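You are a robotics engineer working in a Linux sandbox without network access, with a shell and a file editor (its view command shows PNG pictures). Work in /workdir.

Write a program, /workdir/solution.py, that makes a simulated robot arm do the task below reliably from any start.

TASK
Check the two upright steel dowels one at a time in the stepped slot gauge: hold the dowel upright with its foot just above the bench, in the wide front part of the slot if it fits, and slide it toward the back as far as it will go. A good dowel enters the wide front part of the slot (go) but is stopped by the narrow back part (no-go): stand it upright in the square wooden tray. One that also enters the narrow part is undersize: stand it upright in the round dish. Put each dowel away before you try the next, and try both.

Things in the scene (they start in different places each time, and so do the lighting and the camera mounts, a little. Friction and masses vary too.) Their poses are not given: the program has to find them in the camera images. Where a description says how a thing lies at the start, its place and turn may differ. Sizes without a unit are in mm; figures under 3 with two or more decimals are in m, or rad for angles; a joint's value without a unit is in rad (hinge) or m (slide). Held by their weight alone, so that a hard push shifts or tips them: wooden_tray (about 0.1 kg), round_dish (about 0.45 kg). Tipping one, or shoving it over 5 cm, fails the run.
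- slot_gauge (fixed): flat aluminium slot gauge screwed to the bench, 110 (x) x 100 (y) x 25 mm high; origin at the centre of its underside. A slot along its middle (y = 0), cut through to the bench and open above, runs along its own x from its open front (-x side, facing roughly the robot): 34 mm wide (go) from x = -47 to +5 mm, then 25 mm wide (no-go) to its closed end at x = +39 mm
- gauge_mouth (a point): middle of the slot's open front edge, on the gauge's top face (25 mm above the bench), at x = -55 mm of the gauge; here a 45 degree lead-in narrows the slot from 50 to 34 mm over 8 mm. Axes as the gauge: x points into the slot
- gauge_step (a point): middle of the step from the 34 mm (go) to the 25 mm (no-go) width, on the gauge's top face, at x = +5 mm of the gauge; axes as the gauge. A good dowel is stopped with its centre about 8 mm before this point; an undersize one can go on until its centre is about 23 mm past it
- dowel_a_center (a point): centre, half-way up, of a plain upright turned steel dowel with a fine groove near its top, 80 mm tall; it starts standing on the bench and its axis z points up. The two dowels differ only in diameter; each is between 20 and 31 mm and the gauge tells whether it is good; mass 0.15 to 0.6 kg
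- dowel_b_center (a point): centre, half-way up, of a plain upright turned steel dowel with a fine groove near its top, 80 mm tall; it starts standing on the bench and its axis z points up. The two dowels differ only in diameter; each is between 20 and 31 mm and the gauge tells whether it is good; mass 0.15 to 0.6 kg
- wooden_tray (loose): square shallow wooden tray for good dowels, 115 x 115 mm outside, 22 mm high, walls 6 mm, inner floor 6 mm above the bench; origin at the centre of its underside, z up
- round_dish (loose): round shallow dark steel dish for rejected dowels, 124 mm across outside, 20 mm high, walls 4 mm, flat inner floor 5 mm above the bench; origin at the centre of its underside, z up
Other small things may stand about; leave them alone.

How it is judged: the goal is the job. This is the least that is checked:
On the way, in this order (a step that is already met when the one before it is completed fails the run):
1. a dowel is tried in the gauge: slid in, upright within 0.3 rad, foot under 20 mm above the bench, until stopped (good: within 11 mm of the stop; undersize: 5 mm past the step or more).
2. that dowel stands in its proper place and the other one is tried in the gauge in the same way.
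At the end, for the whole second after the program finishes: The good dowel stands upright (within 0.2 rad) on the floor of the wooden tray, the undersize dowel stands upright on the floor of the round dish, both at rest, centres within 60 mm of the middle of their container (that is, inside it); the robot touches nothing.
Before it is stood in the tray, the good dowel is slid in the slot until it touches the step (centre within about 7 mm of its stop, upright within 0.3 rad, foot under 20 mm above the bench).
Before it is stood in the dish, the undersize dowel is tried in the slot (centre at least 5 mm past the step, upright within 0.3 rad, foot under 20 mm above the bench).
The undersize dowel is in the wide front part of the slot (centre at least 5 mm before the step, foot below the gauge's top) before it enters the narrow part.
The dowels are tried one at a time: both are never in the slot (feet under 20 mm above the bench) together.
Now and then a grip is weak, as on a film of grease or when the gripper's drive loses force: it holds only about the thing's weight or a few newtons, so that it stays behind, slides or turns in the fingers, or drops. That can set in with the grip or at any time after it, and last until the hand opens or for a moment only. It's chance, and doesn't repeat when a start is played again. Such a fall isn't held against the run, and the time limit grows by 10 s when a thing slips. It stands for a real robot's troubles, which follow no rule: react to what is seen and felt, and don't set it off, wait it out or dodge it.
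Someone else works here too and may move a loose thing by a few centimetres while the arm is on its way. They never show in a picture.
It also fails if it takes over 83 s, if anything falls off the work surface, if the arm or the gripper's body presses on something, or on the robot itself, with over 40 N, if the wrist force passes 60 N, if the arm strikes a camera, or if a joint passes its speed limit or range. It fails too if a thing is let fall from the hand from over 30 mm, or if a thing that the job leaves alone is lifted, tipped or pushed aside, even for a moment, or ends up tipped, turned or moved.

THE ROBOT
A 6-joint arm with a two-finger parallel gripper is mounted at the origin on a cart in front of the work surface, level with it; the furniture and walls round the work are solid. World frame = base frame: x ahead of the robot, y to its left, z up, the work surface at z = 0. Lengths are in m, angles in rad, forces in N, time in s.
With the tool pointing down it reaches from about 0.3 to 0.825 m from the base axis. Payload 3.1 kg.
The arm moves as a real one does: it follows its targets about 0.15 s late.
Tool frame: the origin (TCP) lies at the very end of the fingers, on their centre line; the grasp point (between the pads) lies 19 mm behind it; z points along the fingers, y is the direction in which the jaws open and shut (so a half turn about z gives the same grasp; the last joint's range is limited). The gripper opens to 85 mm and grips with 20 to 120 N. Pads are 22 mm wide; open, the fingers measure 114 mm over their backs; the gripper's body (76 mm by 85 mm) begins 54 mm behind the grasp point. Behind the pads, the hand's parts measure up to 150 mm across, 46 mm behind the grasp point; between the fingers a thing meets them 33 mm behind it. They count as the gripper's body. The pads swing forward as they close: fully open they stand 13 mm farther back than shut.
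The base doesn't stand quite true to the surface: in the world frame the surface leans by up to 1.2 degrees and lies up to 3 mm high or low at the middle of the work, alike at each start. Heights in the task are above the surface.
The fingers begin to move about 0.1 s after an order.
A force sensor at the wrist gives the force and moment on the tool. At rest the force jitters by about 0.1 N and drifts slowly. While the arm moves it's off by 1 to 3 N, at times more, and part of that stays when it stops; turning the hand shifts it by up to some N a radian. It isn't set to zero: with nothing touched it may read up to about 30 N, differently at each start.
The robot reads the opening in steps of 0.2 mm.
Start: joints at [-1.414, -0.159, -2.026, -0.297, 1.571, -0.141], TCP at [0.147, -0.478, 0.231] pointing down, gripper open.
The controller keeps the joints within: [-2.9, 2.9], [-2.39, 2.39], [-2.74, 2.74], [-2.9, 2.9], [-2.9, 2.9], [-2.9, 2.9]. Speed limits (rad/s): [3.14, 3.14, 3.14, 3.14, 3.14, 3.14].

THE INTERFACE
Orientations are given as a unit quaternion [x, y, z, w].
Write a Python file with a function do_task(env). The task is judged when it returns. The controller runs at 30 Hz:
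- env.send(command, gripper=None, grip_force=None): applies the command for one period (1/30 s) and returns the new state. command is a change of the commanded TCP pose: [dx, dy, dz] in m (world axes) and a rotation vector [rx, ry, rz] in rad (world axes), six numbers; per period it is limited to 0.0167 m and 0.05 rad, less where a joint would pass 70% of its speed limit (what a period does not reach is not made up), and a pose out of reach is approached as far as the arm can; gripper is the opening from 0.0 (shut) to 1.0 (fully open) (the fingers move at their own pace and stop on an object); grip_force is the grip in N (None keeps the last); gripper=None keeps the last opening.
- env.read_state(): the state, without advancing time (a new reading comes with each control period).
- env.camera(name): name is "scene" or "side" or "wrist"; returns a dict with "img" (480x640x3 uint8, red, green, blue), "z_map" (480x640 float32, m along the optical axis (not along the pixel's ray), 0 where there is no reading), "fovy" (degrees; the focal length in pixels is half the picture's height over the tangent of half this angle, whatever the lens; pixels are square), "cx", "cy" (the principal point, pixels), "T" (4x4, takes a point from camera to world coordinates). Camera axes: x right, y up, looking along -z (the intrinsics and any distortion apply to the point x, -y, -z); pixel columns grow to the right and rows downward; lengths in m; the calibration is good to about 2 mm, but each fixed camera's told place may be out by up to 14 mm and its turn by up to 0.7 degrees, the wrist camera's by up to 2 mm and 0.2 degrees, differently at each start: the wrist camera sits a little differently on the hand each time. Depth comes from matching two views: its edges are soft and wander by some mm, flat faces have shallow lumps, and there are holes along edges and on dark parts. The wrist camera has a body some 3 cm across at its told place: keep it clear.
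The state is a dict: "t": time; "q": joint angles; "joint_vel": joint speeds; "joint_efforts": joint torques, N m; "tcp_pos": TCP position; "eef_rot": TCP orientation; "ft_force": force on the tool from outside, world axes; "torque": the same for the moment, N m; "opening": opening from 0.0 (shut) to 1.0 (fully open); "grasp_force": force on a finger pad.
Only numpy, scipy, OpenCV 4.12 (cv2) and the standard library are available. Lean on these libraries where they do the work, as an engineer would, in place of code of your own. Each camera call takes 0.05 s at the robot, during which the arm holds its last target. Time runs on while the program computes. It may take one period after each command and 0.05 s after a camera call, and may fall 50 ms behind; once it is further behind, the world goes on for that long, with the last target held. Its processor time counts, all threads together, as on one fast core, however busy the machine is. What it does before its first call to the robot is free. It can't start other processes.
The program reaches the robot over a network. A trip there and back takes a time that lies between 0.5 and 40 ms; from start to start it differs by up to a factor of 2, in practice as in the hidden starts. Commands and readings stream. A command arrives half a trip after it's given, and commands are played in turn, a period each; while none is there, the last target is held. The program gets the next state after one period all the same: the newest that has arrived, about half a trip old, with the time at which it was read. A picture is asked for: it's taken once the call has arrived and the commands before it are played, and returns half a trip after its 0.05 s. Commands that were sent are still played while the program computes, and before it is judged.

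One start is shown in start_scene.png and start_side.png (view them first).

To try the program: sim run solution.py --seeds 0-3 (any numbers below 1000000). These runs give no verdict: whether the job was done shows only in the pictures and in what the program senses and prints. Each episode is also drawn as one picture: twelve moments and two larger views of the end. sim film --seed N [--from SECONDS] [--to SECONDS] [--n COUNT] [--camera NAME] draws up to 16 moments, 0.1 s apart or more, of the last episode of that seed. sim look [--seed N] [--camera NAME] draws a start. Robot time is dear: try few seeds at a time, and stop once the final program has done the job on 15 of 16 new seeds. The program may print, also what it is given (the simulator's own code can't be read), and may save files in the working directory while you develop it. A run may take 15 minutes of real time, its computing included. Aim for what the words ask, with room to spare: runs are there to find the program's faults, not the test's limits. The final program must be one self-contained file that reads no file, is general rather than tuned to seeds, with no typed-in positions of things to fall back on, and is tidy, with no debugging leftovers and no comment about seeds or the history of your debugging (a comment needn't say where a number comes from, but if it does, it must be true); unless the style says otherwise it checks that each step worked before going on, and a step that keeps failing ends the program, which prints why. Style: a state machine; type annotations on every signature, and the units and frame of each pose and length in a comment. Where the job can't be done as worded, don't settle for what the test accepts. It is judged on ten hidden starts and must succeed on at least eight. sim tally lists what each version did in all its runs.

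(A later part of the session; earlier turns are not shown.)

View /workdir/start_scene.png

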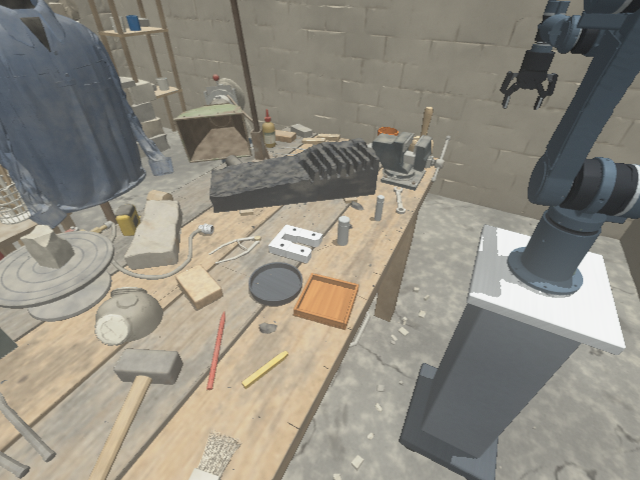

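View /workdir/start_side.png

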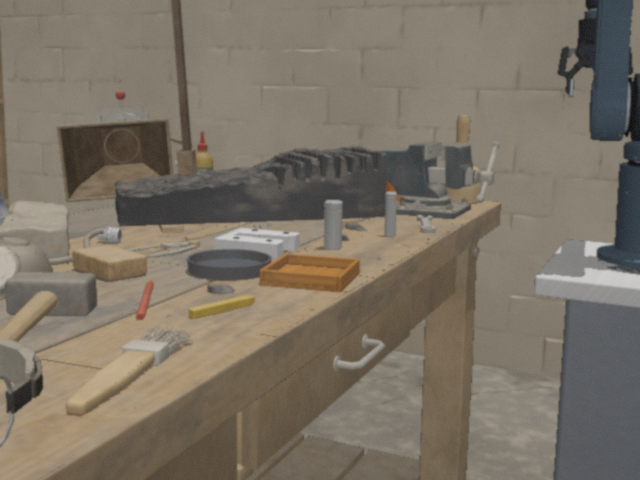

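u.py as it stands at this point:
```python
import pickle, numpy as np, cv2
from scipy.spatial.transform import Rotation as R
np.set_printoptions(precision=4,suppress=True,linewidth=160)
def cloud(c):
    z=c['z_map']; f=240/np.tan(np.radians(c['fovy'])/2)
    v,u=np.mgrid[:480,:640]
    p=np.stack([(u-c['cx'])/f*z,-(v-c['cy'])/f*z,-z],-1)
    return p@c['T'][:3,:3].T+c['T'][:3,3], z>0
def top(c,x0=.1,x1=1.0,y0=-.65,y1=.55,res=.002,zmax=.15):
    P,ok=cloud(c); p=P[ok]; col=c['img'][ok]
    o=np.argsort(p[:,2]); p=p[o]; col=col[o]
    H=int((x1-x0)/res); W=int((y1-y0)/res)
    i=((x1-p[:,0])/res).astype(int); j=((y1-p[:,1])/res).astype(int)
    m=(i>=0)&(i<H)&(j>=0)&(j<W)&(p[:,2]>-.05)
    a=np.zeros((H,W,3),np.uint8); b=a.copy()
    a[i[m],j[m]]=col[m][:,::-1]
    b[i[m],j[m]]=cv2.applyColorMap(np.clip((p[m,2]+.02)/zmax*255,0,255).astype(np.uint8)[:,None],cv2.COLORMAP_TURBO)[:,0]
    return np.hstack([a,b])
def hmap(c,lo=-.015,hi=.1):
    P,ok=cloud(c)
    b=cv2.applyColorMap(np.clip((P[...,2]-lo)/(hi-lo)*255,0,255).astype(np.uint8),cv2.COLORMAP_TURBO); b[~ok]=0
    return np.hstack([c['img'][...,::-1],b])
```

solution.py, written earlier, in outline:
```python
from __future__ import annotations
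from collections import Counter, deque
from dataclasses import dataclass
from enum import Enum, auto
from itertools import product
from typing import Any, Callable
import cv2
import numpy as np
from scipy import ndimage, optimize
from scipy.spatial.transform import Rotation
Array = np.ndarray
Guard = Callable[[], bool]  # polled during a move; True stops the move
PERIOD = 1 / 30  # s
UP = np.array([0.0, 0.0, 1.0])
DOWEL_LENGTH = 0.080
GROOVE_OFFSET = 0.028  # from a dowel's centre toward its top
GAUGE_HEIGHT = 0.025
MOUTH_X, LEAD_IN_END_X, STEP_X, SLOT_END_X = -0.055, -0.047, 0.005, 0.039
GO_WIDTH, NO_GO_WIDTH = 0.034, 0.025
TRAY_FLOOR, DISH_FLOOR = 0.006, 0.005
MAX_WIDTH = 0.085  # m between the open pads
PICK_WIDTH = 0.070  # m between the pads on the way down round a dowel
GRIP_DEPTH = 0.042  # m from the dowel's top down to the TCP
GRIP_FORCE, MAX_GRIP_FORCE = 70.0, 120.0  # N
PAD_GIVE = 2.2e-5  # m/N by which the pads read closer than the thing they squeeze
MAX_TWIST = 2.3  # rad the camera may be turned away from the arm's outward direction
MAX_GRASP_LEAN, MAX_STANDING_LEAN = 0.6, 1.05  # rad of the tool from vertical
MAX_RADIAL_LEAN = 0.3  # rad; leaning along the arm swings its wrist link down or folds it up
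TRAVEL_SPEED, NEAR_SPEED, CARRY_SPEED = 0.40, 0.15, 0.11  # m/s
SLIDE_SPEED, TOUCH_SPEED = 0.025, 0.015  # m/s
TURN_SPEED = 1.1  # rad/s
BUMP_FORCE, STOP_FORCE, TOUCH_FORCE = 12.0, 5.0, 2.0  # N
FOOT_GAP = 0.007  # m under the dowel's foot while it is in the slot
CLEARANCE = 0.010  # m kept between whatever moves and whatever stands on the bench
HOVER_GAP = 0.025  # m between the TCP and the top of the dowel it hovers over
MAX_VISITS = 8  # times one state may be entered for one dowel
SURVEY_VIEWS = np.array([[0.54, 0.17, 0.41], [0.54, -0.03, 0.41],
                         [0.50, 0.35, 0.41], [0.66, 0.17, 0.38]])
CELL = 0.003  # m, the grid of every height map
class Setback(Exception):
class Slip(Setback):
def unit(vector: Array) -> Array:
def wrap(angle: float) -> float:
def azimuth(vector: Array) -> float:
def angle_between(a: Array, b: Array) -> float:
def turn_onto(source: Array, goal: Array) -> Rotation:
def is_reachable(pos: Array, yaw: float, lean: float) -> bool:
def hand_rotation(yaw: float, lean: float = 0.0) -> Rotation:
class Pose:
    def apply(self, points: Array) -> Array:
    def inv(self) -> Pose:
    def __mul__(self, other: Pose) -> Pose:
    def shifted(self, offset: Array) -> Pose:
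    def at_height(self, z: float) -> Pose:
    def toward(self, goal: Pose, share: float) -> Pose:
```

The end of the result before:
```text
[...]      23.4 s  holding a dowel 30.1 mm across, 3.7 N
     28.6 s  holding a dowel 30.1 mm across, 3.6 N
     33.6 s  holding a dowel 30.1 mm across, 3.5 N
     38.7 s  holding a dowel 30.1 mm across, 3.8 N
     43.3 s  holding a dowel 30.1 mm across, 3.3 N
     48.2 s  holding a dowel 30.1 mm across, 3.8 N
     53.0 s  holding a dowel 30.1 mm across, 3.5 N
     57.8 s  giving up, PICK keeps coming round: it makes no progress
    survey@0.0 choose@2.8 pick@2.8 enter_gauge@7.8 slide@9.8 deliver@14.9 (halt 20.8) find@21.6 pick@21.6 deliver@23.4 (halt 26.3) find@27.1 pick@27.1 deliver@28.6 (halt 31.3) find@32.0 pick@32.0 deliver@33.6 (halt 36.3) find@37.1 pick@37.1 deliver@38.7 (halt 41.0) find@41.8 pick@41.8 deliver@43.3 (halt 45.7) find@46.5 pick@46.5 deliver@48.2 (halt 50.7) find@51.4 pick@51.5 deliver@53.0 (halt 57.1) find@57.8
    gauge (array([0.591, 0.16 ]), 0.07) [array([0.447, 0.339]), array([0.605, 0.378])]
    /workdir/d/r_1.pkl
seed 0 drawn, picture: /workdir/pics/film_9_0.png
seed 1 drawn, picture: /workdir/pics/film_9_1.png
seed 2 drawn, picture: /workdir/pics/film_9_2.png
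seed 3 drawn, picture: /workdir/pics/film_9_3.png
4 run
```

```bash
cd /workdir; ls -la d; wc -l solution.py; cat > sal.py <<'E'
import pickle,sys
for i in (1,2,3,4):
    U=pickle._Unpickler(open(f'd/r_{i}.pkl','rb'))
    try: U.load()
    except Exception as e: pass
    vals=list(U.memo.values())
    log=next(v for v in vals if isinstance(v,list) and len(v)>500)
    pics=[v for v in vals if isinstance(v,tuple) and len(v)==4 and isinstance(v[1],dict) and 'img' in v[1] and 'T' in v[1]]
    print(i,len(log),[(p[0],round(p[2]['t'],1)) for p in pics])
    d0=pickle.load(open('d/r_0.pkl','rb'))
    pickle.dump(dict(log=log,pics=pics,bench=d0['bench']),open(f'd/r_{i}.pkl','wb'))
E
python3 sal.py
```

```text
total 366408
drwxr-xr-x 2 agent agent     4096 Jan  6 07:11 .
drwxr-xr-x 4 agent agent     4096 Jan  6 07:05 ..
-rw-r--r-- 1 agent agent 63221882 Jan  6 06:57 r_0.pkl
-rw-r--r-- 1 agent agent 67108864 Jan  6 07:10 r_1.pkl
-rw-r--r-- 1 agent agent 67108864 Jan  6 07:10 r_2.pkl
-rw-r--r-- 1 agent agent 67108864 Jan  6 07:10 r_3.pkl
-rw-r--r-- 1 agent agent 67108864 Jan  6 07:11 r_4.pkl
-rw-r--r-- 1 agent agent  6452922 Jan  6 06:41 s0_0.pkl
-rw-r--r-- 1 agent agent 15208350 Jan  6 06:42 s1_0.pkl
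-rw-r--r-- 1 agent agent 21857305 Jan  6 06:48 s2_0.pkl
1151 solution.py
1 1568 [('survey', 2.8), ('survey', 2.8), ('pick', 5.1), ('pick', 6.3), ('pick', 7.8), ('enter_gauge', 9.8), ('slide', 14.0), ('deliver', 18.4), ('deliver', 21.0), ('find', 21.6), ('pick', 22.3), ('pick', 23.4), ('deliver', 24.4), ('deliver', 26.4), ('find', 27.1), ('pick', 27.5), ('pick', 28.6), ('deliver', 29.4), ('deliver', 31.4), ('find', 32.0), ('pick', 32.4), ('pick', 33.6), ('deliver', 34.3), ('deliver', 36.5), ('find', 37.1), ('pick', 37.6), ('pick', 38.7), ('deliver', 39.3), ('deliver', 41.2), ('find', 41.8)]
2 1635 [('survey', 2.9), ('survey', 2.9), ('pick', 5.1), ('pick', 5.9), ('pick', 7.2), ('pick', 8.7), ('enter_gauge', 10.9), ('slide', 15.0), ('slide', 16.5), ('deliver', 19.9), ('deliver', 22.0), ('find', 22.7), ('pick', 23.2), ('pick', 24.6), ('deliver', 25.1), ('deliver', 26.9), ('find', 27.6), ('pick', 28.0), ('pick', 29.4), ('deliver', 30.0), ('deliver', 32.0), ('find', 32.7), ('pick', 33.1), ('pick', 34.6), ('deliver', 35.7), ('deliver', 37.6), ('find', 38.3), ('pick', 38.7), ('pick', 40.2), ('deliver', 41.1)]
3 1772 [('survey', 2.8), ('survey', 2.8), ('pick', 5.0), ('pick', 6.2), ('pick', 7.7), ('enter_gauge', 9.3), ('rescue', 9.3), ('rescue', 10.9), ('find', 11.6), ('pick', 12.4), ('pick', 14.0), ('enter_gauge', 15.3), ('slide', 19.4), ('slide', 20.8), ('deliver', 24.6), ('deliver', 26.8), ('find', 27.5), ('pick', 28.1), ('pick', 29.5), ('deliver', 30.9), ('deliver', 33.5), ('find', 34.2), ('pick', 34.5), ('pick', 36.0), ('deliver', 37.3), ('deliver', 40.1), ('find', 40.9), ('pick', 41.4), ('pick', 42.5), ('deliver', 43.8)]
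4 2143 [('survey', 2.9), ('survey', 2.9), ('survey', 4.3), ('survey', 4.3), ('pick', 6.5), ('pick', 7.7), ('pick', 9.2), ('enter_gauge', 11.4), ('slide', 15.5), ('slide', 17.0), ('deliver', 20.9), ('rescue', 21.0), ('rescue', 23.5), ('find', 24.2), ('pick', 24.8), ('pick', 26.2), ('deliver', 27.8), ('deliver', 30.5), ('find', 31.2), ('pick', 32.0), ('pick', 33.4), ('deliver', 35.1), ('deliver', 37.9), ('find', 38.6), ('pick', 39.2), ('pick', 40.7), ('deliver', 42.3), ('deliver', 43.3), ('deliver', 46.1), ('find', 46.8)]
```

```bash
cd /workdir; cat > off.py <<'E'
from u import *
import solution as S
class E:
    def __init__(s,c,st): s.c=c; s.st=st
    def read_state(s): return s.st
    def camera(s,n): return s.c
def load(i): return pickle.load(open(f'd/r_{i}.pkl','rb'))
def view(d,t,holding=None):
    tag,c,st,h=min(d['pics'],key=lambda p:abs(p[2]['t']-t))
    c=dict(c); c['z_map']=c['z_map'].astype('f')
    a=S.Arm(E(c,st)); a.bench=S.Pose(d['bench'][0],R.from_quat(d['bench'][1]))
    return a.look(h is not None if holding is None else holding),c
def show(v,c):
    b=cv2.applyColorMap(np.clip((v.cloud[...,2]+.01)/.11*255,0,255).astype('u1'),cv2.COLORMAP_TURBO); b[~v.clear]//=3; b[~v.valid]=0
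    return np.hstack([c['img'][...,::-1],b])
E
cat > a5.py <<'E'
from off import *
j=S.Job(E(None,load(1)['log'][0][3])); ims=[]
for i,t,f,p in((1,21.6,j.tray,[.447,.339]),(2,22.7,j.dish,[.608,.345]),(4,20.9,j.dish,[.447,.295]),(4,2.9,j.dish,[.447,.295])):
    v,c=view(load(i),t); ims.append(show(v,c)); pts=v.points
    b=S.find_standing_dowels(pts); print(b)
    if b: pts=pts[b[0].distance(pts)>.008]
    for ms in (.3,.2,.1):
      for mm in (.4,.6):
        f.MIN_SEEN=ms; f.MAX_MISFIT=mm
        print(ms,mm,f.locate(pts,np.r_[p,0],.06) and f.pose.pos)
cv2.imwrite('m.png',cv2.resize(np.vstack(ims),None,fx=.8,fy=.8))
E
python3 a5.py; grep -n "^class \|^def " solution.py
```

View /workdir/m.png

```text
[Cylinder(centre=array([0.4502, 0.3408, 0.047 ]), axis=array([0., 0., 1.]), radius=0.01574536418914795)]
0.3 0.4 False
0.3 0.6 False
0.2 0.4 False
0.2 0.6 False
0.1 0.4 False
0.1 0.6 False
[Cylinder(centre=array([0.6096, 0.345 , 0.0445]), axis=array([0., 0., 1.]), radius=0.011198322296142578)]
0.3 0.4 False
0.3 0.6 False
0.2 0.4 False
0.2 0.6 False
0.1 0.4 False
0.1 0.6 False
[]
0.3 0.4 [0.4468 0.295  0.    ]
0.3 0.6 [0.4468 0.295  0.    ]
0.2 0.4 [0.4468 0.295  0.    ]
0.2 0.6 [0.4468 0.295  0.    ]
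0.1 0.4 [0.4468 0.295  0.    ]
0.1 0.6 [0.4468 0.295  0.    ]
[Cylinder(centre=array([ 0.4715, -0.0004,  0.0406]), axis=array([0., 0., 1.]), radius=0.01441535758972168)]
0.3 0.4 [0.4472 0.2961 0.    ]
0.3 0.6 [0.4472 0.2961 0.    ]
0.2 0.4 [0.4472 0.2961 0.    ]
0.2 0.6 [0.4472 0.2961 0.    ]
0.1 0.4 [0.4472 0.2961 0.    ]
0.1 0.6 [0.4472 0.2961 0.    ]
64:class Setback(Exception):
68:class Slip(Setback):
74:def unit(vector: Array) -> Array:
78:def wrap(angle: float) -> float:
82:def azimuth(vector: Array) -> float:
86:def angle_between(a: Array, b: Array) -> float:
90:def turn_onto(source: Array, goal: Array) -> Rotation:
95:def is_reachable(pos: Array, yaw: float, lean: float) -> bool:
101:def hand_rotation(yaw: float, lean: float = 0.0) -> Rotation:
107:class Pose:
139:class Cylinder:
177:def hand_outline(width: float) -> Array:
195:class View:
208:def thinned(points: Array, count: int) -> Array:
212:def fit_bench(points: Array) -> Pose:
222:def rasterise(points: Array, corner: Array, cells: int) -> tuple[Array, Array]:
232:def disc(radius: float) -> Array:
238:class Terrain:
288:def gauge_heights(x: Array, y: Array) -> Array:
294:def tray_heights(x: Array, y: Array) -> Array:
299:def dish_heights(x: Array, y: Array) -> Array:
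304:class Fixture:
370:def fit_cylinder(points: Array, guess: Cylinder) -> tuple[Cylinder, float]:
383:def blobs(points: Array, max_size: float) -> list[Array]:
393:def find_standing_dowels(points: Array) -> list[Cylinder]:
410:def find_fallen_dowel(points: Array, radius: float) -> Cylinder | None:
428:def groove_contrast(view: View, body: Cylinder) -> float:
442:def find_held_dowel(view: View, expected: Cylinder) -> Cylinder | None:
464:class Arm:
604:class State(Enum):
620:class Dowel:
628:class Job:
1149:def do_task(env: Any) -> None:
```

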